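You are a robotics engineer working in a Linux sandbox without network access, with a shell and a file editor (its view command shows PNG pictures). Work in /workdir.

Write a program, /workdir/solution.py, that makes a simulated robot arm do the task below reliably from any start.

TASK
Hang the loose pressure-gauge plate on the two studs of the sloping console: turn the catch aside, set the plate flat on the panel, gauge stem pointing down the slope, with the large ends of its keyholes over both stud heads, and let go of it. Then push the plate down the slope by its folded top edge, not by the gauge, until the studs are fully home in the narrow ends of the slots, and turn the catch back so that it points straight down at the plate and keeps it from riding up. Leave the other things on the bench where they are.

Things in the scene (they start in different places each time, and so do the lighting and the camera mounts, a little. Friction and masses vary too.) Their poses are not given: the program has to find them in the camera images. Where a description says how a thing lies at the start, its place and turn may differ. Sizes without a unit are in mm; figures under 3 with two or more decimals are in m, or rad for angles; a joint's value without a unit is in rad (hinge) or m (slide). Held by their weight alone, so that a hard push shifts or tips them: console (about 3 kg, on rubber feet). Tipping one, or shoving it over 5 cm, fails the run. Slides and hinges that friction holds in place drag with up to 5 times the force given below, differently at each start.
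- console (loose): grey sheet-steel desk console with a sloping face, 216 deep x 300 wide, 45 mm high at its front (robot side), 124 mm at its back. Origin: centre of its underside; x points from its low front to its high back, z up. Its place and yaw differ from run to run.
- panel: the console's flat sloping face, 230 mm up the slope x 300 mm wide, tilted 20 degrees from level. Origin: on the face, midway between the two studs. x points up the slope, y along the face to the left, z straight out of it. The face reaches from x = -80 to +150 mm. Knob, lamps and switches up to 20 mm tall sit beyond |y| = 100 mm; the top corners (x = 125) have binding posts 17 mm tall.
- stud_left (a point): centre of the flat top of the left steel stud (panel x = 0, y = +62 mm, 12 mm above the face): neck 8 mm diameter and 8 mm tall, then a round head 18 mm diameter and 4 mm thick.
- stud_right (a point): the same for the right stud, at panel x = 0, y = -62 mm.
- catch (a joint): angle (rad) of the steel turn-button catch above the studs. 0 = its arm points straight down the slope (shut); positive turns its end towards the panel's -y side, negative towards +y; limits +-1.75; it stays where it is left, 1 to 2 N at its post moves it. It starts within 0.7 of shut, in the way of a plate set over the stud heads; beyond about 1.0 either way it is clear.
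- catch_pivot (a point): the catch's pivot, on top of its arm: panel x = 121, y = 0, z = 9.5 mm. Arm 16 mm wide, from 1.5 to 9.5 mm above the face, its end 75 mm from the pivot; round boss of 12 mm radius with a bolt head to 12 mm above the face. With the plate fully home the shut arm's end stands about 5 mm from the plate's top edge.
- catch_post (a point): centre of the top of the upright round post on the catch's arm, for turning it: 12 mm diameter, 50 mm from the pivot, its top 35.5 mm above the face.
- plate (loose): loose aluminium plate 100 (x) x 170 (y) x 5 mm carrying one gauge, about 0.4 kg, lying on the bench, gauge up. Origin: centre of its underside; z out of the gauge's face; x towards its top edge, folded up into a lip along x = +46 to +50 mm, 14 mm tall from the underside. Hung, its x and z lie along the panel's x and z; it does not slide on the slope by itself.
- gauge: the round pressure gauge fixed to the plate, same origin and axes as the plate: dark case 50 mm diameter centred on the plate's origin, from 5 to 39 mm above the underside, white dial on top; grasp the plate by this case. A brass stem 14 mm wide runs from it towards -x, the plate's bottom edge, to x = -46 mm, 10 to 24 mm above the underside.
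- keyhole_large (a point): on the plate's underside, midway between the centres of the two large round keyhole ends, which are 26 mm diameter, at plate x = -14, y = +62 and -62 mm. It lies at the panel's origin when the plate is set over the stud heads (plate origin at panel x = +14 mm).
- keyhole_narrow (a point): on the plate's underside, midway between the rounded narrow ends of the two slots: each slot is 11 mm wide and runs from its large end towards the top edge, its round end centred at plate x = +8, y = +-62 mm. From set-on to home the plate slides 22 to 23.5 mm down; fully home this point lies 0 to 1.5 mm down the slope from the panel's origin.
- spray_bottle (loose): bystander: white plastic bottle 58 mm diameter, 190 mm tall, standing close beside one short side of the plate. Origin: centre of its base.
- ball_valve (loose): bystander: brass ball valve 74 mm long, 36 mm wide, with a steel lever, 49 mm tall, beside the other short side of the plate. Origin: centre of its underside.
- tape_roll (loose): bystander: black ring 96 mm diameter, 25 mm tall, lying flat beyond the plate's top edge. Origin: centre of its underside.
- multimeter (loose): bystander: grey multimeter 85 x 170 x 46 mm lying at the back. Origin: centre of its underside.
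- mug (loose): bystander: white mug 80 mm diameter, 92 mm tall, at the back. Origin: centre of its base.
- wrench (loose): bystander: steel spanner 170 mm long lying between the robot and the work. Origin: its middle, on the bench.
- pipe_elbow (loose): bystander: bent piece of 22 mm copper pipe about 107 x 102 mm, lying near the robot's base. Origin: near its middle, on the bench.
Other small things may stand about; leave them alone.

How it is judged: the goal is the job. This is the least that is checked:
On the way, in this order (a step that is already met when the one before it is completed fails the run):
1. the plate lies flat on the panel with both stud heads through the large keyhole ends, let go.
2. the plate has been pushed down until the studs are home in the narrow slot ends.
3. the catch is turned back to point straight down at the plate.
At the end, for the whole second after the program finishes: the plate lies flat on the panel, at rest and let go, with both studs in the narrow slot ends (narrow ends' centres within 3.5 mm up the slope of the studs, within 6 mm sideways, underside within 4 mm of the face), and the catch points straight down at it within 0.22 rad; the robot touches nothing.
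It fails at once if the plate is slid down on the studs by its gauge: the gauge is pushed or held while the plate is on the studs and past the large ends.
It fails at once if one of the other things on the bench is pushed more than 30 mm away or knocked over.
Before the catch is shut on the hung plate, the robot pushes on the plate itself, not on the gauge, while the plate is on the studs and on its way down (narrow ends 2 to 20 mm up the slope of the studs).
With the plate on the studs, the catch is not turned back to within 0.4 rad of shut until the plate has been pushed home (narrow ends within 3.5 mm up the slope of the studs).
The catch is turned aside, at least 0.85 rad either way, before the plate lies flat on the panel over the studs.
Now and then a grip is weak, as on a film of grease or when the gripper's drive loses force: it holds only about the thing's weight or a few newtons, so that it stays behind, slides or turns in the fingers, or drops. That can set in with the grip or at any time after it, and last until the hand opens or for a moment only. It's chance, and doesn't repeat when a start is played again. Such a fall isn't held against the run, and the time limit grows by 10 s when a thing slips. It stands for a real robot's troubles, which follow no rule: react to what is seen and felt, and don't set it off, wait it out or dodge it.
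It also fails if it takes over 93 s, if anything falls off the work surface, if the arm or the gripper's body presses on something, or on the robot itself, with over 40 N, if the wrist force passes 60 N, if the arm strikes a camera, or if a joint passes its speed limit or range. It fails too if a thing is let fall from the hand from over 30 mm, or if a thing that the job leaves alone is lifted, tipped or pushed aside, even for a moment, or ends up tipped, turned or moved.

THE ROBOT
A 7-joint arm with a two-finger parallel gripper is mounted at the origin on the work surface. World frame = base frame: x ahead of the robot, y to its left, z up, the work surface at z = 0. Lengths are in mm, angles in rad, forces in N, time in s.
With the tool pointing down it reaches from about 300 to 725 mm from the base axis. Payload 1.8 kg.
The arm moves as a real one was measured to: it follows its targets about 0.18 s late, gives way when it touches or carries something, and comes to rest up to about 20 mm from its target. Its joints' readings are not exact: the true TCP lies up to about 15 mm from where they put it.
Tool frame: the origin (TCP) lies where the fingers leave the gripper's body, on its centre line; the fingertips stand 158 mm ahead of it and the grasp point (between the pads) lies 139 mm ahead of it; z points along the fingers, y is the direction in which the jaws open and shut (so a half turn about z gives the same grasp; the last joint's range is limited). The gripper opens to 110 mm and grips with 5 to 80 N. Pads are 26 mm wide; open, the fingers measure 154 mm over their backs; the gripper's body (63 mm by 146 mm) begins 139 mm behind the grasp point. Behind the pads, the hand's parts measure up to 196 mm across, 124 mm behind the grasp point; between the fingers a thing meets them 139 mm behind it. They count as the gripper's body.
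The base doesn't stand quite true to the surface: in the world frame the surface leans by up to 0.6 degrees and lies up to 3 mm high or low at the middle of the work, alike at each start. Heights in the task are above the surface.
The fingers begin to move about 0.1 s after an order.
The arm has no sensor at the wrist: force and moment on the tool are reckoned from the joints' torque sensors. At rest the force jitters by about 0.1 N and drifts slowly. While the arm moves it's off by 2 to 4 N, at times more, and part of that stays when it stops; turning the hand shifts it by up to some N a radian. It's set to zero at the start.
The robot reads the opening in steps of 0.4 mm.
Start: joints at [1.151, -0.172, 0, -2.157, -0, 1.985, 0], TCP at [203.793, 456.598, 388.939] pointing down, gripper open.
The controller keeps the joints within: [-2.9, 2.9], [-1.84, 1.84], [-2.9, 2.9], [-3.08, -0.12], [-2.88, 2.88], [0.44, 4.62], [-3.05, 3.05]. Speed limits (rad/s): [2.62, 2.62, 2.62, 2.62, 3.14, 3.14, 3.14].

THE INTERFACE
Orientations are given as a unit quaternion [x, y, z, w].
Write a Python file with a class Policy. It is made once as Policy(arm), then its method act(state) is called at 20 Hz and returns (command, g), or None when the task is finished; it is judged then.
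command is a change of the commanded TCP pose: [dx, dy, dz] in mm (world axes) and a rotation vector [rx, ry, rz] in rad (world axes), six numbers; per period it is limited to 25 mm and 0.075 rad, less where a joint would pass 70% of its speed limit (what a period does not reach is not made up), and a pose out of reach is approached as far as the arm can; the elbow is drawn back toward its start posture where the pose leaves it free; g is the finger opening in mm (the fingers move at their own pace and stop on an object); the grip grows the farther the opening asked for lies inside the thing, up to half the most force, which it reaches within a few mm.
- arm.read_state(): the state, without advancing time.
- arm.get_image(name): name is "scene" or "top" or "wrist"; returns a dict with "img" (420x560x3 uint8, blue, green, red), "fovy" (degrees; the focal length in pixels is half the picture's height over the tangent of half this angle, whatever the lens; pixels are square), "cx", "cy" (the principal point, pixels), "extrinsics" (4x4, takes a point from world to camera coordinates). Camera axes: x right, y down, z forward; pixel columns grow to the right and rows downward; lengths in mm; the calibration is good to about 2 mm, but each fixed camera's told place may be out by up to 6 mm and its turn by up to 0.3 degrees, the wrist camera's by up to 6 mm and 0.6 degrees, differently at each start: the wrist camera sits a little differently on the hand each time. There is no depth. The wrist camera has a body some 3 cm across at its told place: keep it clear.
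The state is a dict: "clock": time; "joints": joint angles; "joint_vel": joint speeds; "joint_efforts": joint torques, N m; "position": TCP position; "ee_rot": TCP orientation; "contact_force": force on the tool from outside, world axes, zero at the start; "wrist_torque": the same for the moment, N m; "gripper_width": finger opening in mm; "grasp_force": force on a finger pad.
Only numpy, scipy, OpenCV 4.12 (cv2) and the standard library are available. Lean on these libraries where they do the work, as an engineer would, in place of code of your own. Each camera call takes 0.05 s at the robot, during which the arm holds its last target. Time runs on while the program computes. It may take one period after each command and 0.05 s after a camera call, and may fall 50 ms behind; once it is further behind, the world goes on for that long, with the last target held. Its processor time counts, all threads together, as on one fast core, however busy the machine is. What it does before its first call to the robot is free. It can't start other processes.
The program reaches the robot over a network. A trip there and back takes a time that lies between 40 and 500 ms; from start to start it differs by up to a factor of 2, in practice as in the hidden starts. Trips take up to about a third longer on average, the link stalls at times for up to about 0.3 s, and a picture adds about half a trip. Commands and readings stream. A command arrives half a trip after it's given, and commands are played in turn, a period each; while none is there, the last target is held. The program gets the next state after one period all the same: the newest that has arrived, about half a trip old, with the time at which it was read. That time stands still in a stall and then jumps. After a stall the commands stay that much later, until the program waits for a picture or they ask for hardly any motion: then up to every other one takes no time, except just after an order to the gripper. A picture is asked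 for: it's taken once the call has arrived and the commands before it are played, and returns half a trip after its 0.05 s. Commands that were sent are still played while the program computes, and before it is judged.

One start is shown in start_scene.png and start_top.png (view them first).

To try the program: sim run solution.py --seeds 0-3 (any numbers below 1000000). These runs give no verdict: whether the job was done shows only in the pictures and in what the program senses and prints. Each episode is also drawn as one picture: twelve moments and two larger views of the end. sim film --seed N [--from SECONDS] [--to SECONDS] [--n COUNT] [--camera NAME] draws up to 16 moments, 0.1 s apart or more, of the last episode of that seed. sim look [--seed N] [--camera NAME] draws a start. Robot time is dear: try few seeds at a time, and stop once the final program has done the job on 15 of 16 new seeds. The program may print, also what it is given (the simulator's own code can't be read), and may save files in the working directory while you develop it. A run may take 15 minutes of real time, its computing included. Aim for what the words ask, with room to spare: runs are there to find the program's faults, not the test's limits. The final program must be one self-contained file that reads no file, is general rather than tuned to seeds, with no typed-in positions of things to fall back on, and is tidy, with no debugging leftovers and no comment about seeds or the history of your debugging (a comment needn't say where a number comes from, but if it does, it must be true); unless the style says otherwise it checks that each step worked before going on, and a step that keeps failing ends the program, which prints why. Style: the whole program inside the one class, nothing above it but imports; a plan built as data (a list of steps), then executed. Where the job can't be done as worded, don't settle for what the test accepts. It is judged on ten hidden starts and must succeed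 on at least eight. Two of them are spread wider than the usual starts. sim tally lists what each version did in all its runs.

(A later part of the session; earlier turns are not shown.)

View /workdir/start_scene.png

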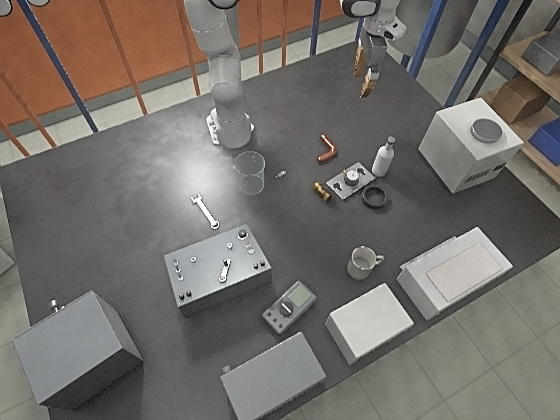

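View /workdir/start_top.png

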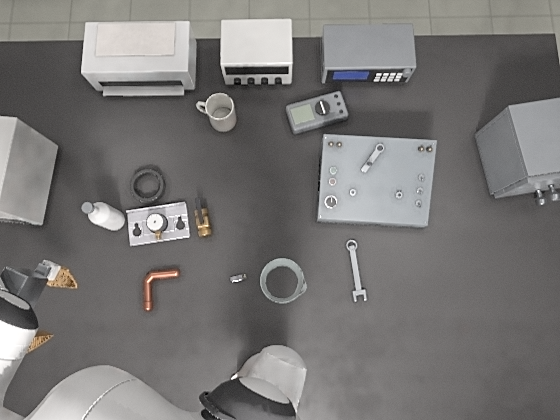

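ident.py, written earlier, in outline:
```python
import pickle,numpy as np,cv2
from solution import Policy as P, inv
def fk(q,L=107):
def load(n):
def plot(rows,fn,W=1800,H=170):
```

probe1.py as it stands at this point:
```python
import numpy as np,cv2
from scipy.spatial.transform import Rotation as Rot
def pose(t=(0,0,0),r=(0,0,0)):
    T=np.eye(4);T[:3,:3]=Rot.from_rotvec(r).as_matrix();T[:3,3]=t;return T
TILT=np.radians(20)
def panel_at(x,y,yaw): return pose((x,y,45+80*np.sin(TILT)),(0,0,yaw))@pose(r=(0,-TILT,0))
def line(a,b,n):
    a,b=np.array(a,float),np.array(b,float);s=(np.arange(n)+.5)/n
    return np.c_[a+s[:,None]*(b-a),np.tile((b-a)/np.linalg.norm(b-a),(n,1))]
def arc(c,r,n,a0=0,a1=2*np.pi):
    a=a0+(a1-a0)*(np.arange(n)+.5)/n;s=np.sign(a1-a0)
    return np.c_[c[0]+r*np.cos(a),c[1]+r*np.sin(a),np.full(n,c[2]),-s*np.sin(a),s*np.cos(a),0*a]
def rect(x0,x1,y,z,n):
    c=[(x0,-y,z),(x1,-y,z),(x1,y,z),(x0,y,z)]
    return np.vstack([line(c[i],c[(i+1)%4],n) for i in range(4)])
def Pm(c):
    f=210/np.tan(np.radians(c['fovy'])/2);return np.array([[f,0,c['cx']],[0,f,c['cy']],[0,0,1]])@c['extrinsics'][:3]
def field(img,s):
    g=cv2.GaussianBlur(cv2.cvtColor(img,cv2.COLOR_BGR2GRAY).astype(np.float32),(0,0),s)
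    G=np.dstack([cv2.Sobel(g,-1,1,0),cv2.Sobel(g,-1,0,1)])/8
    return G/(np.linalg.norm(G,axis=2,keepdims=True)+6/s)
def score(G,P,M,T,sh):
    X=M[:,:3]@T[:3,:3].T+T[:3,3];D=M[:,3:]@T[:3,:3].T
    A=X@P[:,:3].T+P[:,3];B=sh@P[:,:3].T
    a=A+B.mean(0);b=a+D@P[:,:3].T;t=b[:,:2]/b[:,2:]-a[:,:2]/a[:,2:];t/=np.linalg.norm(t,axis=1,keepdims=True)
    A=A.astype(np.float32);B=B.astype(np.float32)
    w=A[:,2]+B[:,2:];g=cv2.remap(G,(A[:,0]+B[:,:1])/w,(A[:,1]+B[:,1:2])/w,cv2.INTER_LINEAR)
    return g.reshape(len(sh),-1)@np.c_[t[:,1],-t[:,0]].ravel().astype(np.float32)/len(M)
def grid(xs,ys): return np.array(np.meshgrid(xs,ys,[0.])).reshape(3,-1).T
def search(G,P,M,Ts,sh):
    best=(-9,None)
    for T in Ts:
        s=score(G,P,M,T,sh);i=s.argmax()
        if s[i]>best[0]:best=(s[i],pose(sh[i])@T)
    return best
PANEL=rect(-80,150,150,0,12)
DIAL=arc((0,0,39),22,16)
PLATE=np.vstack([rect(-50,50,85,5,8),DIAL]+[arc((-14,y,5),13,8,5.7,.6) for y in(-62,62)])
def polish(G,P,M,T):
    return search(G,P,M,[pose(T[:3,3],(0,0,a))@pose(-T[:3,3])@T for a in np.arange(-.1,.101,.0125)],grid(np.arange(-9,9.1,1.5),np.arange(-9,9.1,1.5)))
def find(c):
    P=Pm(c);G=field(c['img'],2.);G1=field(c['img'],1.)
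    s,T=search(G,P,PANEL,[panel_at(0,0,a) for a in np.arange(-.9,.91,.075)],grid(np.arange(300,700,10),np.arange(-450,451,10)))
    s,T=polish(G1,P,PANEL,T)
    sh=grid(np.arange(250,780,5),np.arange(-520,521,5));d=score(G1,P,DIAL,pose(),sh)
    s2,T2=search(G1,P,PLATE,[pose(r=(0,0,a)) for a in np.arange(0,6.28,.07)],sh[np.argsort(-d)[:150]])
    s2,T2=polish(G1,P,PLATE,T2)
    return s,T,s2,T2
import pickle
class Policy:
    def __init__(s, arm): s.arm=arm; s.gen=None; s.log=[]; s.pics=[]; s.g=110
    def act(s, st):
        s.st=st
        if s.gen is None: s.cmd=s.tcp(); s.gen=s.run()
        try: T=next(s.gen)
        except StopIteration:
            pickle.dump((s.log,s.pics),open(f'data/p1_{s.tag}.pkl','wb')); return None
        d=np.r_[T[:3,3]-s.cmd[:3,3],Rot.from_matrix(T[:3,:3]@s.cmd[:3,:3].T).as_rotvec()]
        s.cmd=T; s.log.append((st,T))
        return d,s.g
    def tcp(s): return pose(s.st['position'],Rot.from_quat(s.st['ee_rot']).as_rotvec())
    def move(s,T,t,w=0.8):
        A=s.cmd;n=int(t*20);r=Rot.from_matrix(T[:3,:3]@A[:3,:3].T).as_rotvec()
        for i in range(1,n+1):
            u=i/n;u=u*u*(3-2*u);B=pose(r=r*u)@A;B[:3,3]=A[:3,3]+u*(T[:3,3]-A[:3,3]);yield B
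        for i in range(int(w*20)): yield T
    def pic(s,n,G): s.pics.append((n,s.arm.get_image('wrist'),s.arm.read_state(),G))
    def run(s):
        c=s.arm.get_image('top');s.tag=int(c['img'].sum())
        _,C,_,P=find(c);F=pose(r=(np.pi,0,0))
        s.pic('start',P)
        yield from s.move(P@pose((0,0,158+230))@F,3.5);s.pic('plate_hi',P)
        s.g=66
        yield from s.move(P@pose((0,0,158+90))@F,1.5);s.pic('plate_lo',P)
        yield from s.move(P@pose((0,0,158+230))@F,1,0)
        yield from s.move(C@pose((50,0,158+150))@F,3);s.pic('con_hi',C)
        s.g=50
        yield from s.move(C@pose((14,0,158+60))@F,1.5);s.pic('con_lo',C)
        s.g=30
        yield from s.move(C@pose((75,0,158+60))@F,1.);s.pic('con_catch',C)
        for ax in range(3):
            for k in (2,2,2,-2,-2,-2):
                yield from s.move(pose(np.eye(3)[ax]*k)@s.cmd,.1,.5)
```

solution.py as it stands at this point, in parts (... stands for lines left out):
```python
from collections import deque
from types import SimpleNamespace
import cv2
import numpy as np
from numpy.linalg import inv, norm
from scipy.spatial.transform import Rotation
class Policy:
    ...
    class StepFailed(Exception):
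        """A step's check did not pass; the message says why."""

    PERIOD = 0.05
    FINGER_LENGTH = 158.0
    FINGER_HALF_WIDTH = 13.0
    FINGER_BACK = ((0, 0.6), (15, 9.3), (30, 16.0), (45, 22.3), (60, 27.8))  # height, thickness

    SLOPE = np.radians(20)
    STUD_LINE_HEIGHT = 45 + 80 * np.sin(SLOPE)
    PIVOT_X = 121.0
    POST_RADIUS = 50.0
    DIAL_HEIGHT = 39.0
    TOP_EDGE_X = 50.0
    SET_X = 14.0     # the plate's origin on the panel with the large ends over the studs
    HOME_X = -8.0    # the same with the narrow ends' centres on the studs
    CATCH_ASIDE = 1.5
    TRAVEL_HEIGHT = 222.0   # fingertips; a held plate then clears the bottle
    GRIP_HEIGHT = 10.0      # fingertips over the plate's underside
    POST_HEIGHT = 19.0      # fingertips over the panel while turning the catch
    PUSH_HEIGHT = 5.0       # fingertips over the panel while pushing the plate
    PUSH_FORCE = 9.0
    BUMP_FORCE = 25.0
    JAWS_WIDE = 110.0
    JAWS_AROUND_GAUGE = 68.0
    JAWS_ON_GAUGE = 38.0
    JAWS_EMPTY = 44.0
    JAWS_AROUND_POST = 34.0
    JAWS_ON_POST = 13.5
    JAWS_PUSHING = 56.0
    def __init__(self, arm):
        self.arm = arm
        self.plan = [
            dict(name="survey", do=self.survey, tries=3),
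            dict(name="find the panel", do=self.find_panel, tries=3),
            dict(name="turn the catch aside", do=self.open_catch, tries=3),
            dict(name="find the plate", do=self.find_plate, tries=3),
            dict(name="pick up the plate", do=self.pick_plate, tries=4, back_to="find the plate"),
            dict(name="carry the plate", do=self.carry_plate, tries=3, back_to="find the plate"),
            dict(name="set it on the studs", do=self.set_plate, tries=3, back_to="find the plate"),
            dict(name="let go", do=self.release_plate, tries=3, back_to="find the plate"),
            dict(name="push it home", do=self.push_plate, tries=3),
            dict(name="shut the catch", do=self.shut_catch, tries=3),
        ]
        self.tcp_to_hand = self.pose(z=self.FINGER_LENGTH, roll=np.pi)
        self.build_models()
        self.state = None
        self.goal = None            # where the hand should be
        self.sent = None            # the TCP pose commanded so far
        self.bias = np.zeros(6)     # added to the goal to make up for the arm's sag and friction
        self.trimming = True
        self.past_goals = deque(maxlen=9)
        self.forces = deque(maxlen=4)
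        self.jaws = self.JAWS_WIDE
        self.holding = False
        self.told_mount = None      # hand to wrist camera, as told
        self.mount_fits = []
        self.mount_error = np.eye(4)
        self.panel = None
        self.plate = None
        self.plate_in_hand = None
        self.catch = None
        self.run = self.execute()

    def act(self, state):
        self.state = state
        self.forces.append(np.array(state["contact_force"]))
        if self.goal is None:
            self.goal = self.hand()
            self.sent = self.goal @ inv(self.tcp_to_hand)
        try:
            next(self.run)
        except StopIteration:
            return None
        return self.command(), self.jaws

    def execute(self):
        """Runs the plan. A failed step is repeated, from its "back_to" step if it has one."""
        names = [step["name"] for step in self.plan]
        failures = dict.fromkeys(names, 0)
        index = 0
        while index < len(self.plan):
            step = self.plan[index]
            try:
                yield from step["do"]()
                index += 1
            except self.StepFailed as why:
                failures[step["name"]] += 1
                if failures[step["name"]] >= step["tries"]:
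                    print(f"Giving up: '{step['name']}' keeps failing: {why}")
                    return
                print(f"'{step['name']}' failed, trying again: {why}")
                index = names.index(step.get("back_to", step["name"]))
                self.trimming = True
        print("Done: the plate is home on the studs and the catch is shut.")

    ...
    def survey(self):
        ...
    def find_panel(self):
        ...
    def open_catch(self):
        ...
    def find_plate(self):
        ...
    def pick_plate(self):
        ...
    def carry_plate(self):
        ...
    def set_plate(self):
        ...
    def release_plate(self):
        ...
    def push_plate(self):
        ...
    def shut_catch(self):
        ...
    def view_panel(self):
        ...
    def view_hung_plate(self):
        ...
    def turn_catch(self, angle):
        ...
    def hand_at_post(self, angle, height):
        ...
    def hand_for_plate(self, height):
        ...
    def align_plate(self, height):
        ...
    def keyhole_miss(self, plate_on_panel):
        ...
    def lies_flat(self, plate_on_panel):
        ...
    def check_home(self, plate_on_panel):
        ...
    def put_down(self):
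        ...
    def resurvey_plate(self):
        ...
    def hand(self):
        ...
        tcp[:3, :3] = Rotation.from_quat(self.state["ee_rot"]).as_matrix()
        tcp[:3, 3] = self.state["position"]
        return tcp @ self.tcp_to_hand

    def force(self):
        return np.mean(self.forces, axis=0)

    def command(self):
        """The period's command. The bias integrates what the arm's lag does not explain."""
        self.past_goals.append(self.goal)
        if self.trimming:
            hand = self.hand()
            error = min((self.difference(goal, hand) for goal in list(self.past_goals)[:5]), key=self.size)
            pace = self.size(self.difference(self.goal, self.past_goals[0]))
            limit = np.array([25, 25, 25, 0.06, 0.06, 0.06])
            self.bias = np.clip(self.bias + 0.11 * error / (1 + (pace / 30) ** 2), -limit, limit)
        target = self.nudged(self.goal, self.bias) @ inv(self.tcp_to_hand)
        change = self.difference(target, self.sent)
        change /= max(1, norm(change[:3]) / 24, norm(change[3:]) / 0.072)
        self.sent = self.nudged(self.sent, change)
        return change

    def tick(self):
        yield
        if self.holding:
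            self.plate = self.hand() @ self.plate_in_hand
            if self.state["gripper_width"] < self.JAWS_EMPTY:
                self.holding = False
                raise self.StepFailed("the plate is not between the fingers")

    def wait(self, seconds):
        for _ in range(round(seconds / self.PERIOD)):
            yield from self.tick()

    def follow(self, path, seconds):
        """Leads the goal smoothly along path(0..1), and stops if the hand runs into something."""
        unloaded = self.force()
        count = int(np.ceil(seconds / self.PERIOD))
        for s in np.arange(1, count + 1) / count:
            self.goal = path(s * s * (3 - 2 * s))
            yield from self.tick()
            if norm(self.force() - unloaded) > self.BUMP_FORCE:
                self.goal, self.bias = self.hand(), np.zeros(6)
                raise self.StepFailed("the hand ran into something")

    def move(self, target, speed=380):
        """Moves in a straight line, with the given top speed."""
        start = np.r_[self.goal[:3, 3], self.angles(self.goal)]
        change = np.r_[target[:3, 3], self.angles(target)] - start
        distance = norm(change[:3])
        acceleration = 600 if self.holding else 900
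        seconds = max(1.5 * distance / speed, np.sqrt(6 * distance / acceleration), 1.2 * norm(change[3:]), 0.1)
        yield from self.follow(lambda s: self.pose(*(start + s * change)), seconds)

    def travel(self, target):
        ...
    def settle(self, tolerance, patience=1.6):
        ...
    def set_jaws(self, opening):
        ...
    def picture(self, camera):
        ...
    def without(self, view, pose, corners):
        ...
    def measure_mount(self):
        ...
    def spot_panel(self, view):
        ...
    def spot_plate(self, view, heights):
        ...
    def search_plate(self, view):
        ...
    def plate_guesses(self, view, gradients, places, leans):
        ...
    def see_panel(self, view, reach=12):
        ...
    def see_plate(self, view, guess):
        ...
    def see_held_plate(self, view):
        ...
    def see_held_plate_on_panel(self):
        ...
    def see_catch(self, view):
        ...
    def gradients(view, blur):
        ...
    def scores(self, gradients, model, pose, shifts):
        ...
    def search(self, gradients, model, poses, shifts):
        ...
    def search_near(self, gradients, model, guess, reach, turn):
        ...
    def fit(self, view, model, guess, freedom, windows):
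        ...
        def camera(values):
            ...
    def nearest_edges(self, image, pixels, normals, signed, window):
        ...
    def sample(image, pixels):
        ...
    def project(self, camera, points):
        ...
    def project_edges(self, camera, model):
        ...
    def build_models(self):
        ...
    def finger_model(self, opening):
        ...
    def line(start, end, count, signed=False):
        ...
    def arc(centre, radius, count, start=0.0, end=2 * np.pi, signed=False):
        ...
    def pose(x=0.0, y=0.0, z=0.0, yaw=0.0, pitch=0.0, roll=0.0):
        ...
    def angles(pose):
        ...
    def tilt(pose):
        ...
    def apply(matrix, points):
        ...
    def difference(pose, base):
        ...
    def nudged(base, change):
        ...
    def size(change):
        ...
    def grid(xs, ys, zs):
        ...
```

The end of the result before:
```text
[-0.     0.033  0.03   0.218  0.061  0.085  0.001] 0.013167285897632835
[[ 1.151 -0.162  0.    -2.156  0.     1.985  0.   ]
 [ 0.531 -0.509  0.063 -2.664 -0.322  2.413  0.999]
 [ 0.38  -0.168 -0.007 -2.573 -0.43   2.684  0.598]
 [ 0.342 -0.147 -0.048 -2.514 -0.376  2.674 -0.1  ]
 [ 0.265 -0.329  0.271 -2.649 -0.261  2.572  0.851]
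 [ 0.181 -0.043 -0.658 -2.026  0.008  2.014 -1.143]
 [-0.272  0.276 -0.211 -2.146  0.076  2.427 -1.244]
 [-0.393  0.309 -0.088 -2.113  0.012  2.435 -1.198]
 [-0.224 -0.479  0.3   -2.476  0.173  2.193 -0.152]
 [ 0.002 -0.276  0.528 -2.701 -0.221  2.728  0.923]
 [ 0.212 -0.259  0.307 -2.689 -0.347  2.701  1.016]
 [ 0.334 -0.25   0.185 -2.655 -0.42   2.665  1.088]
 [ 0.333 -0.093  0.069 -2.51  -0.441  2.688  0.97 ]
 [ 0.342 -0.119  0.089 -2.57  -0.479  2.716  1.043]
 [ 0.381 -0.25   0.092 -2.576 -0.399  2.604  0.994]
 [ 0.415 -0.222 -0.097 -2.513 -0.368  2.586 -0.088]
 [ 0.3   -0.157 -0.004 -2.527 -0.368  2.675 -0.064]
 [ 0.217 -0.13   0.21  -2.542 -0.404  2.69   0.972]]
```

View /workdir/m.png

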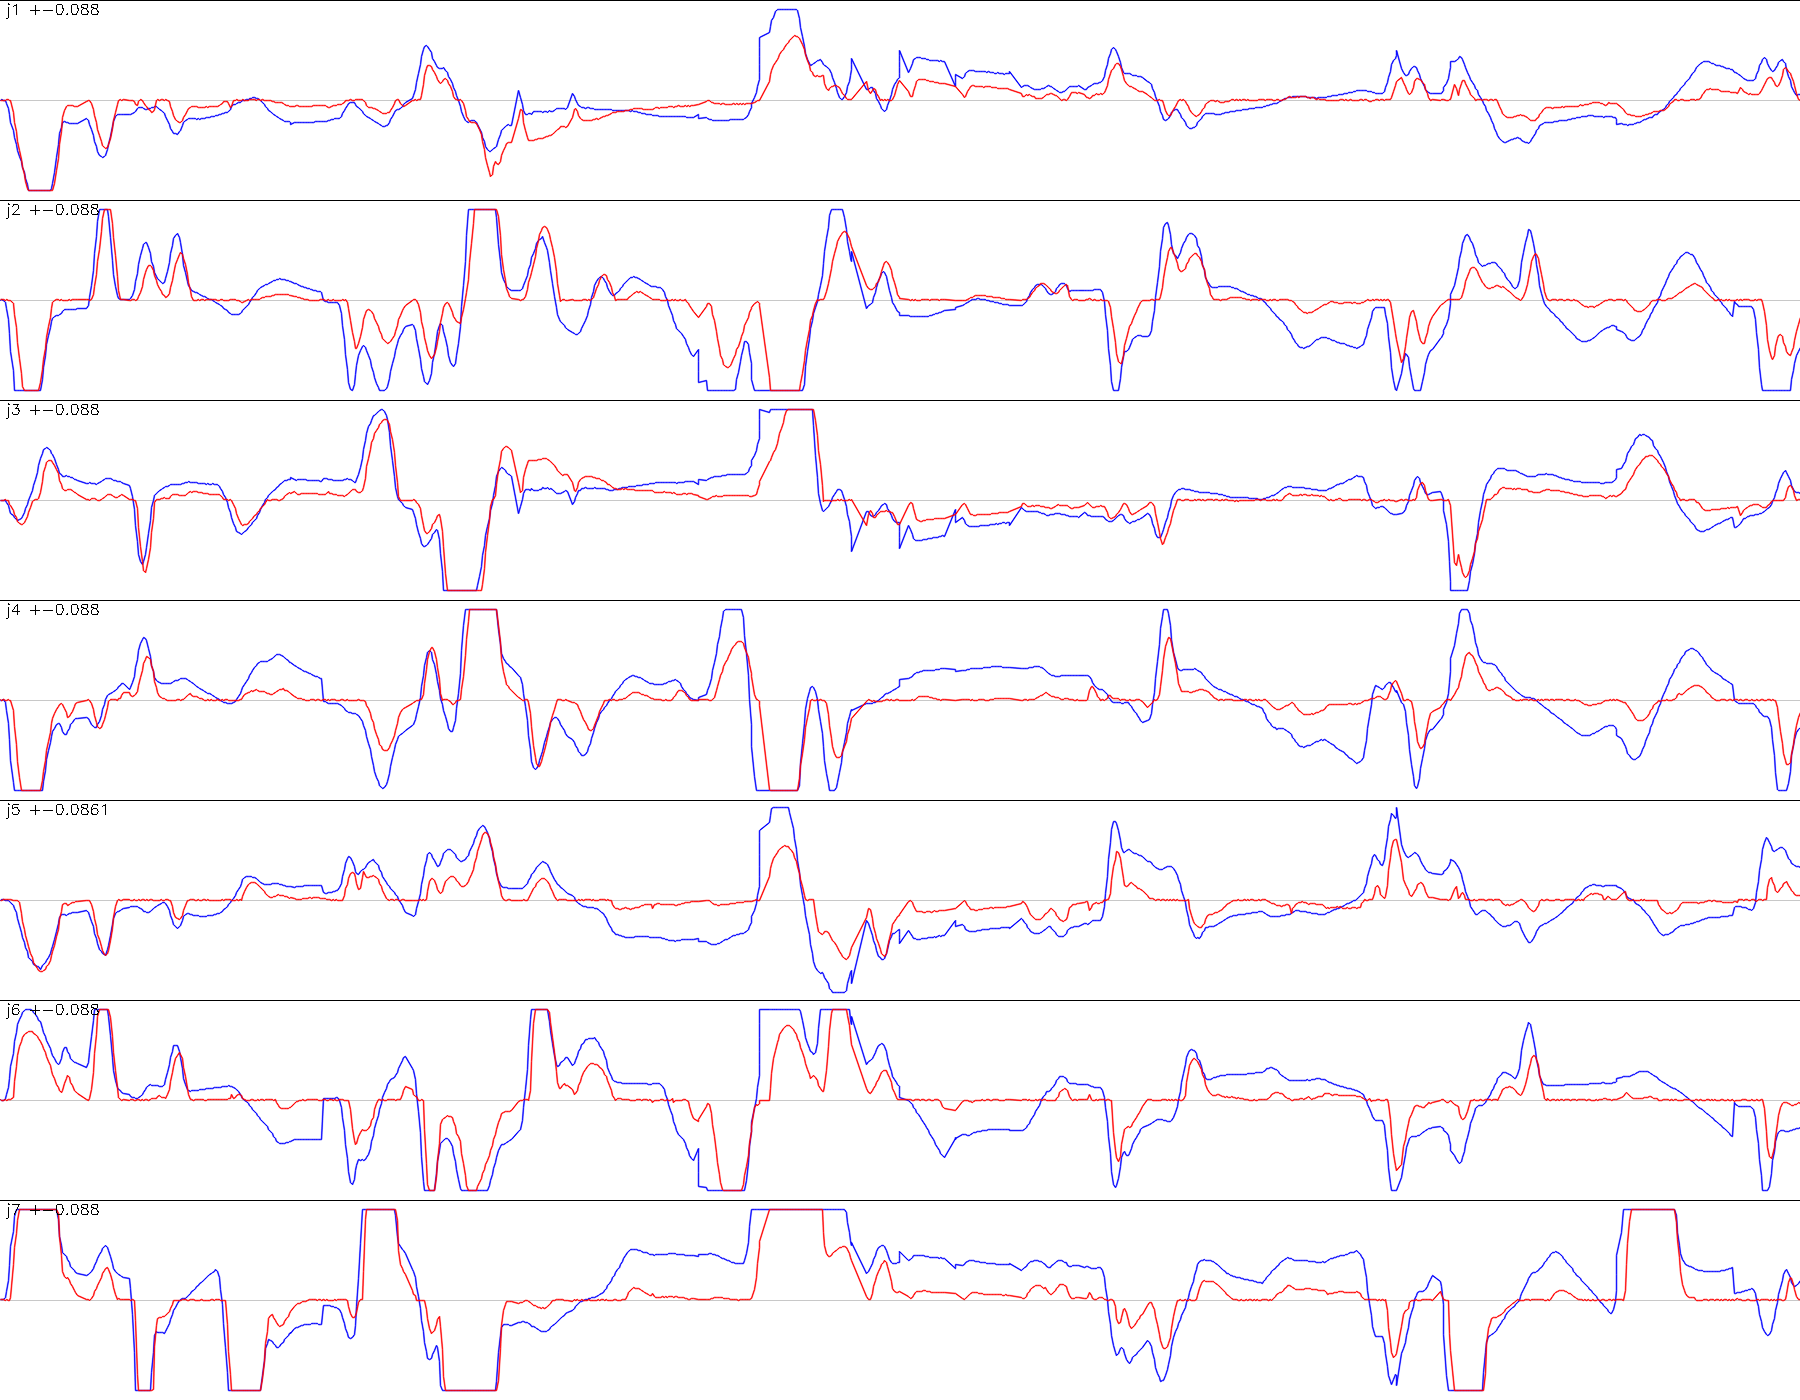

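```bash
cd /workdir; which gcc cc; cat > id3.py <<'E'
from ident import *
from scipy.optimize import least_squares
names=('r_216542462','p1_74555953','p1_90126440')
D=[load(n) for n in names]
def ik(Ts,k):
    q=Q0.copy();out=[]
    for T in Ts:
        for it in range(2):
            A,J=fk(q,190.5);J[:3]/=1000;e=p.difference(T,A);e[:3]/=1000;Ji=np.linalg.pinv(J)
            q=q+Ji@e+(np.eye(7)-Ji@J)@(k/2*(Q0-q))
        out.append(q)
    return np.array(out)
for m in ([0,0,1,0,0,0,0],[0,1,1,1,1,1,0],[0,0,1,0,1,0,0],[0,1,1,1,0,0,0]):
    def res(k): return np.concatenate([(ik(Ts,k*np.array(m))[:-6]-np.array([s['joints'] for s in S])[6:])[:,[0,2]].ravel() for S,Ts in D[:2]])
    r=least_squares(res,[.03],x_scale=.01,max_nfev=6);print(m,r.x,r.fun.std())
# regression with the null-space offset left free (slowly varying)
rows=[]
for n,(S,Ts) in zip(names,D):
    t=np.array([s['clock'] for s in S]);v=np.array([s['joint_vel'] for s in S])
    for i in range(8,len(S)-3):
        if abs(t[i+2]-t[i-6]-.4)>.03 or abs(v[i-2:i+3]).max()>.35: continue
        if n[0]=='r' and (7<t[i]<10.6 or 20.5<t[i]<22.2 or 32.6<t[i]<35.5 or 40.3<t[i]<43.4 or 48<t[i]<54.5): continue
        A,J=fk(S[i]['joints'],190.5);J[:3]/=1000;e=np.array([p.difference(Ts[i-d],A) for d in (2,3)]);e[:,:3]/=1000
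        Jf=fk(S[i]['joints'],107)[1];Jf[:3]/=1000
        nv=np.linalg.svd(J)[2][-1];nv*=np.sign(nv[0])
        rows.append((e@np.linalg.pinv(J).T,J,Jf,v[i],(v[i+1]-v[i-1])/.1,nv,float(n[0]=='r' and 21<t[i]<34),names.index(n)))
E,J,Jf,V,A,N,Hh,ID=map(np.array,zip(*rows));print(len(E))
pickle.dump((E,J,Jf,V,A,N,Hh,ID),open('data/rows.pkl','wb'))
E
python3 id3.py
cat > id4.py <<'E'
from ident import *
from scipy.optimize import least_squares
E,J,Jf,V,A,N,Hh,ID=pickle.load(open('data/rows.pkl','rb'))
W=(abs(V)>.012)*1.
Kq0=np.array([40,30,50,25,35,25,10.])
def res(x):
    Kq=x[:7];kx,kr,lag,dl,mix,m0,m1,mm=x[7:15];f=x[15:22]
    Jx=Jf+mix*(J-Jf);K=np.diag(Kq)+np.einsum('nki,k,nkj->nij',Jx,[kx]*3+[kr]*3,Jx)
    e=E[:,0]+dl*(E[:,1]-E[:,0])-lag*V+np.linalg.pinv(J)[:,:,2]*x[22]/1000
    tau=np.einsum('nij,nj->ni',K,e)-f*np.sign(V)-J[:,2]*(m0+m1*Hh)-mm*np.einsum('nki,nkj,nj->ni',Jf[:,:3],Jf[:,:3],A)*[1,1,1,1,.3,.3,0]-x[23:30]*V
    g=np.einsum('nij,nj->ni',K,N)*W;tau=tau*W;tau-=g*((tau*g).sum(1)/((g*g).sum(1)+50))[:,None]
    return np.r_[tau[W>0],(Kq-Kq0)*20]
r=least_squares(res,np.r_[Kq0,500,15,.1,0,0,0,4,3,np.full(7,.5),0,np.zeros(7)],loss='soft_l1',f_scale=.1,x_scale='jac');print(r.x[:7],r.x[7:15],r.x[15:22],r.x[22:],np.median(abs(r.fun)),sep='\n')
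E
python3 id4.py
```

```text
[0, 0, 1, 0, 0, 0, 0] [0.033] 0.06409037021751086
[0, 1, 1, 1, 1, 1, 0] [0.031] 0.014705362848597693
[0, 0, 1, 0, 1, 0, 0] [0.034] 0.03784237914733709
[0, 1, 1, 1, 0, 0, 0] [0.03] 0.07271584299914449
1116
which: no gcc in (/usr/local/sbin:/usr/local/bin:/usr/sbin:/usr/bin:/sbin:/bin)
which: no cc in (/usr/local/sbin:/usr/local/bin:/usr/sbin:/usr/bin:/sbin:/bin)
Traceback (most recent call last):
  File "/workdir/id4.py", line 13, in <module>
    r=least_squares(res,np.r_[Kq0,500,15,.1,0,0,0,4,3,np.full(7,.5),0,np.zeros(7)],loss='soft_l1',f_scale=.1,x_scale='jac');print(r.x[:7],r.x[7:15],r.x[15:22],r.x[22:],np.median(abs(r.fun)),sep='\n')
  File "/workdir/id4.py", line 10, in res
    tau=np.einsum('nij,nj->ni',K,e)-f*np.sign(V)-J[:,2]*(m0+m1*Hh)-mm*np.einsum('nki,nkj,nj->ni',Jf[:,:3],Jf[:,:3],A)*[1,1,1,1,.3,.3,0]-x[23:30]*V
                                                 ~~~~~~^^~~~~~~~~~
ValueError: operands could not be broadcast together with shapes (1116,7) (1116,)
```

```bash
cd /workdir; sed -i 's/J\[:,2\]\*(m0+m1\*Hh)/J[:,2]*(m0+m1*Hh)[:,None]/' id4.py; python3 id4.py; sed -i 's/(Kq-Kq0)\*20\]/(Kq-Kq0)*20,x[22:]*30]/' id4.py; python3 id4.py
```

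```text
[40.    29.999 50.    25.    34.999 25.    10.   ]
[-92.936   0.067   0.179   2.886  -0.718  -0.001   0.01    0.168]
[0.063 0.259 0.043 0.187 0.665 0.595 0.259]
[-2.172 -0.199 -0.964  0.007  0.413 -5.294 -3.447 -1.429]
0.05854211357254516
[40.    29.999 50.    25.    34.999 24.999 10.   ]
[-129.196   -2.76     0.122    2.692   -0.762   -0.108   -0.283   -0.055]
[0.161 0.236 0.189 0.269 0.321 0.308 0.131]
[-0.003  0.     0.     0.     0.001 -0.001 -0.002 -0.001]
0.06711185091367285
```

```bash
cd /workdir; python3 - <<'E'
s=open('probe1.py').read()
s=s[:s.index('    def run(s):')]+'''    def run(s):
        s.tag='id';F=pose(r=(np.pi,0,0));rng=np.random.default_rng(0)
        for B in (pose((420,200,390),(0,-.35,0))@F,pose((560,-200,390),(0,0,.5))@F):
            yield from s.move(B,3,.5)
            for i in range(14):
                a=rng.choice([8,25])
                yield from s.move(B@pose(rng.uniform(-a,a,3),rng.uniform(-a,a,3)/400*(i%2)),rng.uniform(.6,2),rng.uniform(0,.6))
'''
open('probe2.py','w').write(s)
E
sim run probe2.py --seeds 2
cat > armsim.py <<'E'
from ident import *
MASS=[4.97,.647,3.229,3.588,1.226,1.667,1.95]
COM=np.array([(.003875,.002081,-.04762),(-.003141,-.02872,.003495),(.027518,.039252,-.066502),(-.05317,.104419,.027454),(-.011953,.041065,-.038437),(.060149,-.014117,-.010517),(.005,0,.125)])
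def frames(q):
    T=np.eye(4);F=[]
    for (a,d,al),t in zip(DH,q):
        ca,sa=(1,0) if al==0 else (0,al);c,s=np.cos(t),np.sin(t);a/=1000;d/=1000
        T=T@np.array([[c,-s,0,a],[s*ca,c*ca,-sa,-sa*d],[s*sa,c*sa,ca,ca*d],[0,0,0,1]]);F.append(T)
    return np.array(F)
def mass(q):
    F=frames(q);M=np.zeros((7,7))
    for i in range(7):
        c=F[i,:3,:3]@COM[i]+F[i,:3,3];Jv=np.cross(F[:,:3,2],c-F[:,:3,3]).T;Jv[:,i+1:]=0;Jw=F[:,:3,2].T.copy();Jw[:,i+1:]=0
        M+=MASS[i]*Jv.T@Jv+[.01,.02,.03,.025,.025,.004,.01][i]*Jw.T@Jw
    return M
def jac(q,L):
    T,J=fk(q,L);J[:3]/=1000;return T,J
def ikstep(q,T):
    for it in range(3):
        A,J=jac(q,190.5);e=p.difference(T,A);e[:3]/=1000;Ji=np.linalg.pinv(J)
        q=q+Ji@e+(np.eye(7)-Ji@J)@((.031 if it==0 else 0)*np.array([0,1,1,1,1.4,1,0])*(Q0-q))
    return q
def step(x,e,v,M,J,dt,w=0,ext=0):
    # x: batch of parameters; e = qc-q
    Jv=J[:3].T@J[:3];Jr=J[3:].T@J[3:];I=np.eye(7)
    K=x[:,:7,None]*I+x[:,7,None,None]*Jv+x[:,8,None,None]*Jr
    D=x[:,9:16,None]*I+x[:,16,None,None]*Jv+x[:,17,None,None]*Jr
    Mm=M*x[:,25,None,None]+x[:,26,None,None]*I
    A=Mm/dt+D+.5*dt*K;b=np.einsum('bij,bj->bi',Mm,v)/dt+np.einsum('bij,bj->bi',K,e)-(x[:,27:28]+w)*J[2]+x[:,30:37]+ext;f=x[:,18:25]
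    v=v.copy()
    for it in range(12):
        for j in range(7):
            r=b[:,j]-(A[:,j]*v).sum(1)+A[:,j,j]*v[:,j];v[:,j]=np.sign(r)*np.maximum(abs(r)-f[:,j],0)/A[:,j,j]
    return v
X0=np.r_[40,30,50,25,35,25,10,400,15,4,6,5,5,3,2,1,37,2,np.full(7,.6),1,.1,0,.08,.04,np.zeros(7)]
SC=np.r_[X0[:27]*.5,2,.03,.03,np.full(7,.3)]
if __name__=='__main__':
    from scipy.optimize import least_squares
    S,Ts=load('p1_id');t=np.array([s['clock'] for s in S]);q=np.array([s['joints'] for s in S])
    qc=[q[0]]
    for T in Ts: qc.append(ikstep(qc[-1],T))
    qc=np.array(qc[1:]);ti=t.copy()
    for i in range(1,len(t)): ti[i]=max(ti[i-1]+.05,t[i]-.01)
    print('stalls',t[1:][np.diff(t)>.09],np.diff(t).max(),ti[-1]-t[-1])
    dt=.025;tt=np.arange(0,t[-1],dt);tu,iu=np.unique(t,return_index=True);qm=np.array([np.interp(tt,tu,q[iu,j]) for j in range(7)]).T
    Ms=[mass(a) for a in qm];Js=[jac(a,107)[1] for a in qm];Jt=np.array([fk(a,348.5)[1] for a in qm]);Jt[:,3:]*=100
    def sim(x):
        B=len(x);a=np.tile(qm[0],(B,1));v=0*a;c=a.copy();out=[]
        C=np.array([[np.interp(tt+dt/2-xx[28],ti,qc[:,j]) for j in range(7)] for xx in x])
        for i in range(len(tt)):
            out.append((a-qm[i])@Jt[i].T)
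            c+=(C[:,:,i]-c)*dt/(dt+abs(x[:,29:30]));v=step(x,c-a,v,Ms[i],Js[i],dt);a=a+v*dt
        return np.array(out).transpose(1,0,2)
    sp=np.linalg.norm(np.einsum('nij,nj->ni',Jt,np.gradient(qm,dt,axis=0)),axis=1);w=1/(1+sp/40)
    def R(z): return np.c_[(sim(X0+SC*z)*w[:,None]).reshape(len(z),-1),z*2]
    z=np.zeros(len(X0));n=len(z)
    for it in range(12):
        r=R(np.vstack([z,z+.02*np.eye(n)]));Jm=(r[1:]-r[0]).T/.02;ww=1/np.sqrt(1+r[0]**2);ww[-n:]=1
        H=Jm.T@(Jm*ww[:,None]);g=Jm.T@(ww*r[0]);Z=np.array([z-s*np.linalg.solve(H+l*np.eye(n),g) for l in(1,30,300,3000) for s in(.5,1,1.6)])
        rr=R(Z);cost=np.nan_to_num(np.sqrt(1+rr[:,:-n]**2).sum(1)+.5*(rr[:,-n:]**2).sum(1),nan=1e99);z=Z[cost.argmin()];print(it,r[0][:-n].reshape(-1,6).std(0))
    x=X0+SC*z;np.save('data/arm.npy',x)
    print('K',x[:9],'D',x[9:18],'f',x[18:25],'M,arm,w,delay,tc',x[25:30],'off',x[30:],sep='\n')
    e=sim(x[None])[0];c=np.einsum('nij,jn->ni',Jt,np.array([np.interp(tt-.3,ti,qc[:,j]) for j in range(7)])-qm.T)
    plot([(str(j),tt,[np.clip(e[:,j],-10,10),np.clip(c[:,j],-10,10)]) for j in range(6)],'m.png')
E
time python3 armsim.py
```

View /workdir/m.png

```text
seed 2: ran (51.37 s)
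  peaks (forces smoothed over 0.04 s; joint_speed as a share of its limit): {'wrist_N': 1.1, 'joint_speed': 0.24}
seed 2 drawn, picture: /workdir/pics/film_8_2.png
1 run
stalls [ 9.775 16.975 19.183 24.333 25.233 28.483 30.933 32.583 34.583 37.825 40.483 44.025 45.633] 0.3000000000000007 0.024999999999302247
0 [1.603 1.747 1.732 0.457 0.35  0.411]
1 [0.672 1.113 0.776 0.201 0.187 0.201]
2 [0.568 1.008 0.608 0.132 0.154 0.19 ]
3 [0.524 0.986 0.602 0.108 0.133 0.189]
4 [0.52  0.986 0.602 0.104 0.13  0.19 ]
5 [0.518 0.979 0.601 0.104 0.126 0.192]
6 [0.513 0.98  0.601 0.104 0.128 0.194]
7 [0.51  0.98  0.6   0.105 0.126 0.197]
8 [0.504 0.982 0.601 0.106 0.127 0.198]
9 [0.498 0.981 0.599 0.107 0.13  0.204]
10 [0.49  0.978 0.599 0.111 0.125 0.202]
11 [0.486 0.98  0.598 0.108 0.126 0.205]
K
[ 11.036  21.364  41.166  12.395  44.127  17.444  11.474 244.183   9.268]
D
[-1.27   3.427  4.661  3.094  4.196  1.137  1.397 23.022  1.039]
f
[0.343 0.658 0.486 0.532 0.762 0.529 0.389]
M,arm,w,delay,tc
[0.628 0.132 0.983 0.146 0.064]
off
[-0.264  0.157  0.655  0.213  0.18   0.185 -0.068]

real	0m40.222s
user	0m44.256s
sys	0m0.120s
```

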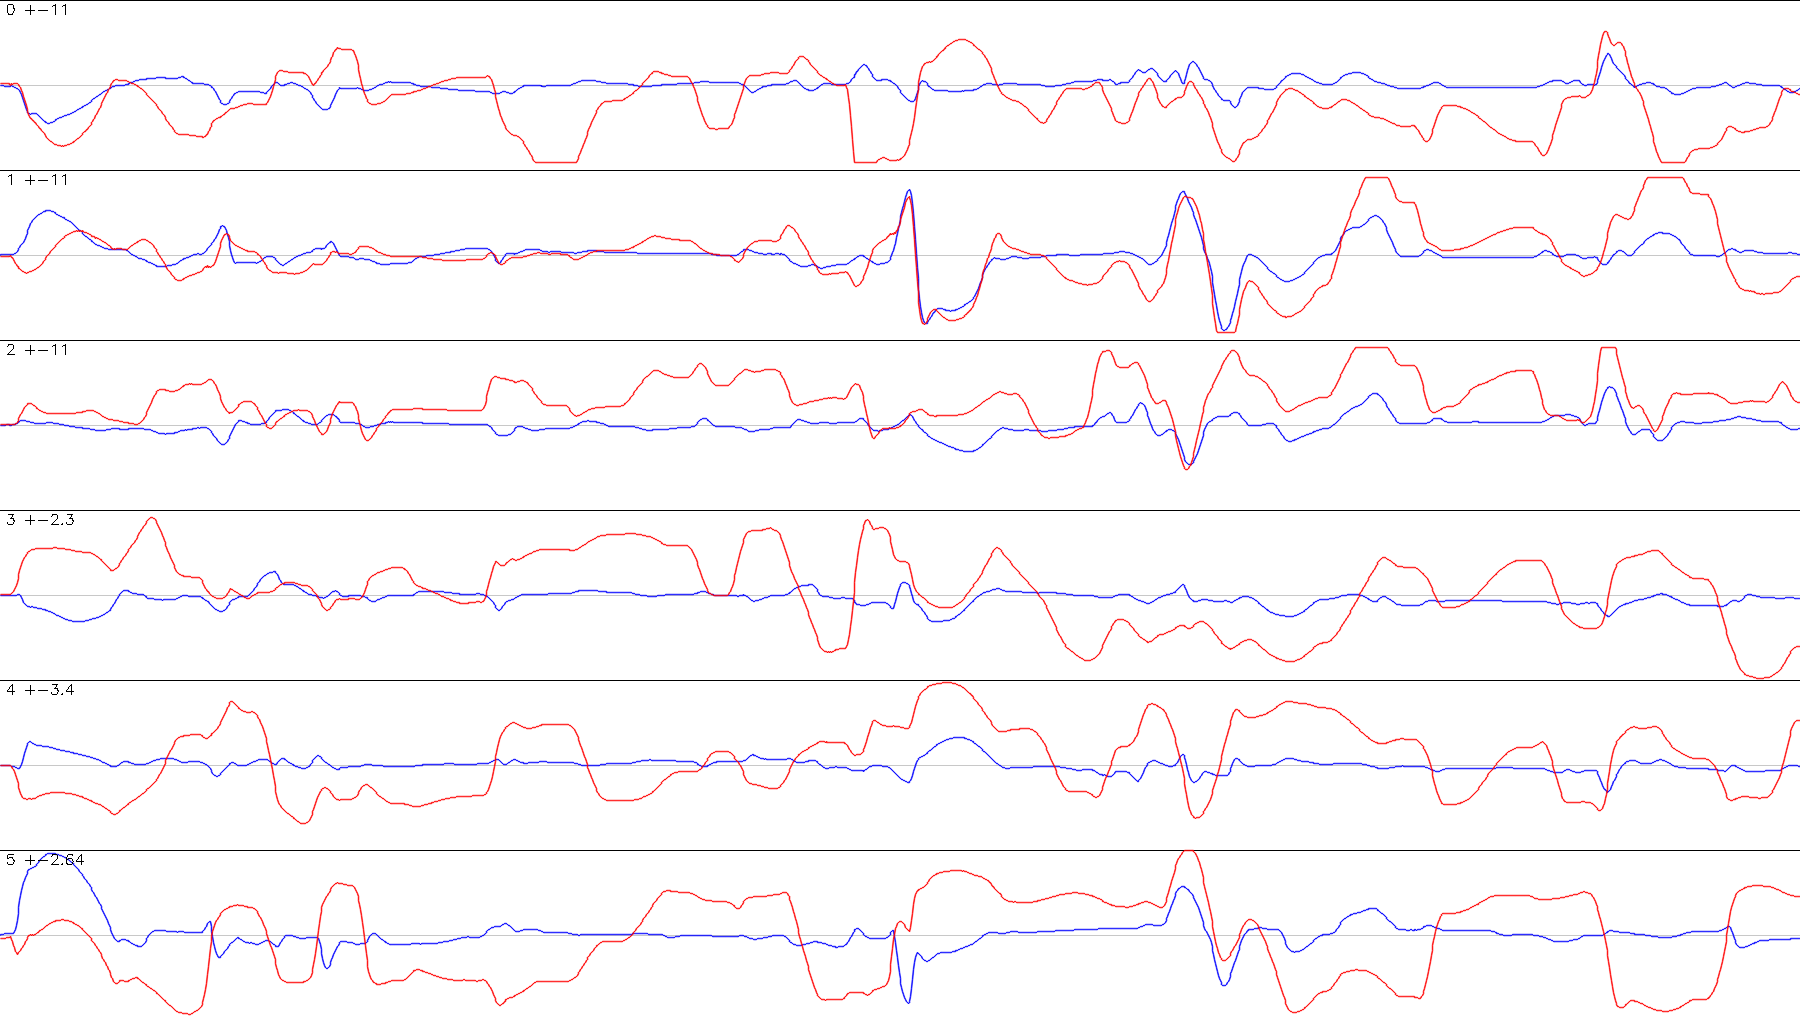

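```bash
cd /workdir; python3 - <<'E'
s=open('armsim.py').read()
s=s.replace("SC=np.r_[X0[:27]*.5,2,.03,.03,np.full(7,.3)]","SC=np.r_[X0[:27]*.5,2,.03,.03,np.full(7,.1)];SC[:7]*=.02;SC[9:16]*=.3")
s=s.replace("w=1/(1+sp/40)","w=1/(1+sp/40)\n    for a in t[1:][np.diff(t)>.12]: w[(tt>a-.3)&(tt<a+2)]*=.1")
s=s.replace("qc=[q[0]]","qc=[q[0]];Ts=[p.nudged(T,float(sys.argv[1])*p.difference(fk(Q0,190.5)[0],fk(q[0],190.5)[0])) for T in Ts]").replace("from ident import *","from ident import *\nimport sys").replace("range(12):\n        r=R","range(7):\n        r=R").replace("'data/arm.npy'","f'data/arm{sys.argv[1]}.npy'")
open('armsim.py','w').write(s)
E
python3 armsim.py 1 | tail -11; python3 armsim.py 0 | tail -11
```

```text
6 [0.435 0.923 0.423 0.216 0.111 0.187]
K
[ 39.914  29.927  50.07   24.955  35.03   24.959  10.002 297.208  15.989]
D
[ 3.869  5.73   3.972  5.638  2.969  2.119  0.992 30.539  3.126]
f
[0.505 0.838 0.656 0.773 0.76  0.753 0.494]
M,arm,w,delay,tc
[1.    0.12  2.744 0.099 0.054]
off
[-0.376  0.39   0.408  0.251 -0.128  0.379 -0.054]
6 [0.418 0.877 0.419 0.18  0.134 0.166]
K
[ 39.87   29.964  50.086  24.933  35.032  24.973   9.999 286.627  15.165]
D
[ 3.761  5.313  4.357  5.52   2.983  2.126  1.006 26.886  2.69 ]
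f
[0.514 0.838 0.631 0.766 0.754 0.743 0.468]
M,arm,w,delay,tc
[0.99  0.112 1.036 0.095 0.064]
off
[-0.473  0.261  0.295  0.234  0.149  0.244 -0.089]
```

```bash
cd /workdir; python3 - <<'E'
s=open('solution.py').read()
a=s.index("    def command(self):");b=s.index("    def tick(self):")
s=s[:a]+'''    def command(self):
        """The period's command: the goal, plus what the arm is expected to give way, plus the bias."""
        advance = self.difference(self.goal, self.past_goals[-1])
        self.past_goals.append(self.goal)
        error = self.tracking_error() if self.trimming else np.zeros(6)
        self.bias = np.clip(self.bias + self.BIAS_GAIN * error, -self.BIAS_LIMIT, self.BIAS_LIMIT)
        lead = self.bias + self.give(advance + self.UNSTICK_GAIN * error)
        change = self.difference(self.nudged(self.goal, lead) @ inv(self.tcp_to_hand), self.sent)
        change /= max(1, norm(change[:3]) / 24, norm(change[3:]) / 0.072)
        self.sent = self.nudged(self.sent, change)
        return change

    def tracking_error(self):
        """The part of the hand's error that lag does not explain; faded out in fast moves."""
        hand = self.hand()
        error = min((self.difference(goal, hand) for goal in list(self.past_goals)[:-4]), key=self.size)
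        pace = self.size(self.difference(self.goal, self.past_goals[0]))
        return error / (1 + (pace / self.PACE) ** 2)

    def give(self, motion):
        """How far the arm's springs must be stretched to make the motion against friction and load."""
        joints = np.array(self.state["joints"])
        flange, tips = self.jacobians(joints)
        to_metres = np.array([1e-3, 1e-3, 1e-3, 1, 1, 1])
        elbow_pull = self.ELBOW_PULL * (self.start_joints - joints)
        turning = elbow_pull + np.linalg.pinv(tips) @ (motion * to_metres - tips @ elbow_pull)
        self.sliding = np.clip(self.sliding + turning / self.BREAKAWAY, -1, 1)
        torque = (self.SHARE * self.JOINT_FRICTION * self.sliding + self.JOINT_DRAG
                  + tips[:3].T @ self.effort + flange[2] * self.UNBALANCED_WEIGHT)
        stiffness = np.diag(self.JOINT_STIFFNESS) + flange.T @ np.diag(self.FLANGE_STIFFNESS) @ flange
        return tips @ np.linalg.solve(stiffness, torque) / to_metres

    def jacobians(self, joints):
        """The arm's Jacobians, in metres, at its flange and at the fingertips."""
        frame, frames = np.eye(4), []
        for link, angle in zip(self.links, joints):
            frame = frame @ link @ self.pose(yaw=angle)
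            frames.append(frame)
        axes, origins = np.array(frames)[:, :3, 2], np.array(frames)[:, :3, 3]
        return [np.vstack([np.cross(axes, point - origins).T / 1000, axes.T])
                for point in (origins[6] + self.FLANGE_OFFSET * axes[6], self.hand()[:3, 3])]

'''+s[b:]
s=s.replace('''    SLOPE = np''','''    # The arm as springs with dry friction, fitted to its recorded motion (SI units, lengths of links in mm).
    LINKS = ((0, 333, 0), (0, 0, -90), (0, 316, 90), (82.5, 0, 90), (-82.5, 384, -90), (0, 0, 90), (88, 0, 90))
    FLANGE_OFFSET = 107.0
    JOINT_STIFFNESS = (40, 30, 50, 25, 35, 25, 10)
    FLANGE_STIFFNESS = (290, 290, 290, 15, 15, 15)
    JOINT_FRICTION = np.array([0.51, 0.84, 0.63, 0.77, 0.75, 0.74, 0.47])
    JOINT_DRAG = np.array([-0.47, 0.26, 0.30, 0.23, 0.15, 0.24, -0.09])
    UNBALANCED_WEIGHT = 1.0
    ELBOW_PULL = np.array([0, 0.031, 0.031, 0.031, 0.043, 0.031, 0])
    BREAKAWAY = 0.001       # joint motion over which the friction allowed for builds up
    SHARE = 0.9
    PACE = 30
    UNSTICK_GAIN = 0.05
    BIAS_GAIN = 0.07
    BIAS_LIMIT = np.array([25, 25, 25, 0.06, 0.06, 0.06])

    SLOPE = np''',1)
s=s.replace('''        self.build_models()
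''','''        self.links = [self.pose(x=a, roll=np.radians(twist)) @ self.pose(z=d) for a, d, twist in self.LINKS]
        self.build_models()
''',1)
s=s.replace('''        self.trimming = True
        self.past_goals = deque(maxlen=9)''','''        self.trimming = True        # whether tracking errors are worked off; not while in contact
        self.sliding = np.zeros(7)  # which way each joint is driven against its friction, -1..1
        self.effort = np.zeros(3)   # the force that the fingertips should exert
        self.start_joints = None
        self.past_goals = deque(maxlen=9)''')
s=s.replace("# added to the goal to make up for the arm's sag and friction","# integral of the tracking error")
s=s.replace('''            self.sent = self.goal @ inv(self.tcp_to_hand)
''','''            self.sent = self.goal @ inv(self.tcp_to_hand)
            self.past_goals.extend([self.goal] * self.past_goals.maxlen)
            self.start_joints = np.array(state["joints"])
''')
open('solution.py','w').write(s)
E
cat > tune.py <<'E'
import os;os.environ['OMP_NUM_THREADS']=os.environ['OPENBLAS_NUM_THREADS']='1'
from armsim import *
from scipy.spatial.transform import Rotation
from multiprocessing import Pool
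def run(a):
    kw,seed=a;rng=np.random.default_rng(seed)
    x=np.load('data/arm0.npy');x[18:25]*=rng.uniform(.85,1.15,7);x[7]*=rng.uniform(.9,1.3);x[30:]+=rng.normal(0,.08,7);x=x[None]
    c=P(None);c.__dict__.update(kw);pan=c.pose(rng.uniform(430,560),rng.uniform(-280,280),72,rng.uniform(-.3,.3),-.35);out=[];W=[0]
    def sc():
        yield from c.travel(pan@c.pose(14,0,55));W[0]=4.3;c.effort=np.array([0,0,4.]);yield from c.wait(.8)
        yield from c.move(pan@c.pose(16,2,29),60);t=c.state['clock'];yield from c.settle(1.);out.append(c.state['clock']-t);E=[]
        for g in (c.move(pan@c.pose(16,2,10),20),c.wait(.4)):
            for _ in g: yield;E.append(np.linalg.norm((inv(pan)@c.hand())[:2,3]-[16,2]))
        out.append(max(E));W[0]=0;c.effort=np.zeros(3)
        yield from c.move(pan@c.pose(20,0,62));yield from c.wait(.5);yield from c.move(pan@c.pose(85,0,50));yield from c.move(pan@c.pose(85,0,5),70)
        t=c.state['clock'];E=[]
        for _ in c.settle(1.5): yield;E.append(np.linalg.norm((inv(pan)@c.hand())[:2,3]-[85,0]))
        out.extend([c.state['clock']-t,max(E)]);E=[]
        for _ in c.move(pan@c.pose(52,0,5),30): yield;E.append(np.linalg.norm((inv(pan)@c.hand())[1:3,3]-[0,5]))
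        out.append(max(E))
    c.run=sc();q=Q0.copy();v=np.zeros((1,7));qc=q.copy();qf=q.copy();T=fk(q,190.5)[0];buf=[qc,qc];t=0
    while 1:
        A=fk(q,190.5)[0];r=c.act(dict(clock=t,joints=q,position=A[:3,3],ee_rot=Rotation.from_matrix(A[:3,:3]).as_quat(),contact_force=np.zeros(3)))
        if r is None: return out
        T=p.nudged(T,r[0]);qc=ikstep(qc,T);buf.append(qc);M=mass(q);J=jac(q,107)[1];Jt=jac(q,348)[1]
        for k in range(2):
            qf=qf+(buf[-3+k]-qf)*.025/.089;v=step(x,(qf-q)[None],v,M,J,.025,ext=-W[0]*Jt[2]);q=q+v[0]*.025
        t+=.05
if __name__=='__main__':
  with Pool(4) as pool:
    for kw in [dict(SHARE=0,BIAS_GAIN=.11),{},dict(SHARE=1),dict(SHARE=.8),dict(UNSTICK_GAIN=0),dict(UNSTICK_GAIN=.02),dict(UNSTICK_GAIN=.1),dict(UNSTICK_GAIN=.2),dict(BIAS_GAIN=.04),dict(BIAS_GAIN=.1),dict(BREAKAWAY=.0004,UNSTICK_GAIN=.02),dict(BREAKAWAY=.0004,UNSTICK_GAIN=.05),dict(BREAKAWAY=.002,UNSTICK_GAIN=.1),dict(PACE=12)]:
        r=np.array(pool.map(run,[(kw,s) for s in range(12)]));print(r.mean(0).round(2),r.max(0).round(2),kw)
E
time python3 tune.py
```

```text
[1.2  1.09 1.78 8.12 6.51] [1.3  1.42 1.8  9.24 7.5 ] {'SHARE': 0, 'BIAS_GAIN': 0.11}
[0.97 1.2  1.25 2.76 0.84] [1.8  1.69 1.7  3.18 1.56] {}
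[0.83 1.4  1.25 2.48 1.1 ] [1.8  2.13 1.7  3.16 1.95] {'SHARE': 1}
[1.02 1.14 1.1  3.41 0.93] [1.7  1.69 1.4  3.91 1.54] {'SHARE': 0.8}
[1.62 2.16 1.8  2.84 5.02] [1.8  5.01 1.8  4.05 6.24] {'UNSTICK_GAIN': 0}
[1.17 1.3  1.63 3.09 1.1 ] [1.8  2.06 1.8  3.72 1.97] {'UNSTICK_GAIN': 0.02}
[0.9  1.27 0.92 2.72 1.  ] [1.6  1.86 1.2  3.09 1.46] {'UNSTICK_GAIN': 0.1}
[1.04 1.12 0.86 2.71 0.99] [1.7  2.09 1.2  3.14 1.44] {'UNSTICK_GAIN': 0.2}
[1.43 1.35 1.06 2.46 0.96] [1.8  1.71 1.45 3.03 1.5 ] {'BIAS_GAIN': 0.04}
[1.15 1.37 1.43 2.82 1.11] [1.8  1.92 1.8  3.22 2.32] {'BIAS_GAIN': 0.1}
[1.03 1.25 1.23 2.96 1.1 ] [1.8  1.84 1.8  3.82 2.23] {'BREAKAWAY': 0.0004, 'UNSTICK_GAIN': 0.02}
[0.94 1.34 0.93 2.9  0.97] [1.6  1.79 1.3  3.59 1.83] {'BREAKAWAY': 0.0004, 'UNSTICK_GAIN': 0.05}
[0.93 1.28 1.27 2.67 0.96] [1.8  1.81 1.7  2.91 1.87] {'BREAKAWAY': 0.002, 'UNSTICK_GAIN': 0.1}
[0.89 1.36 1.21 2.83 0.86] [1.8  2.14 1.55 3.49 1.8 ] {'PACE': 12}

real	1m0.141s
user	3m26.233s
sys	0m0.244s
```

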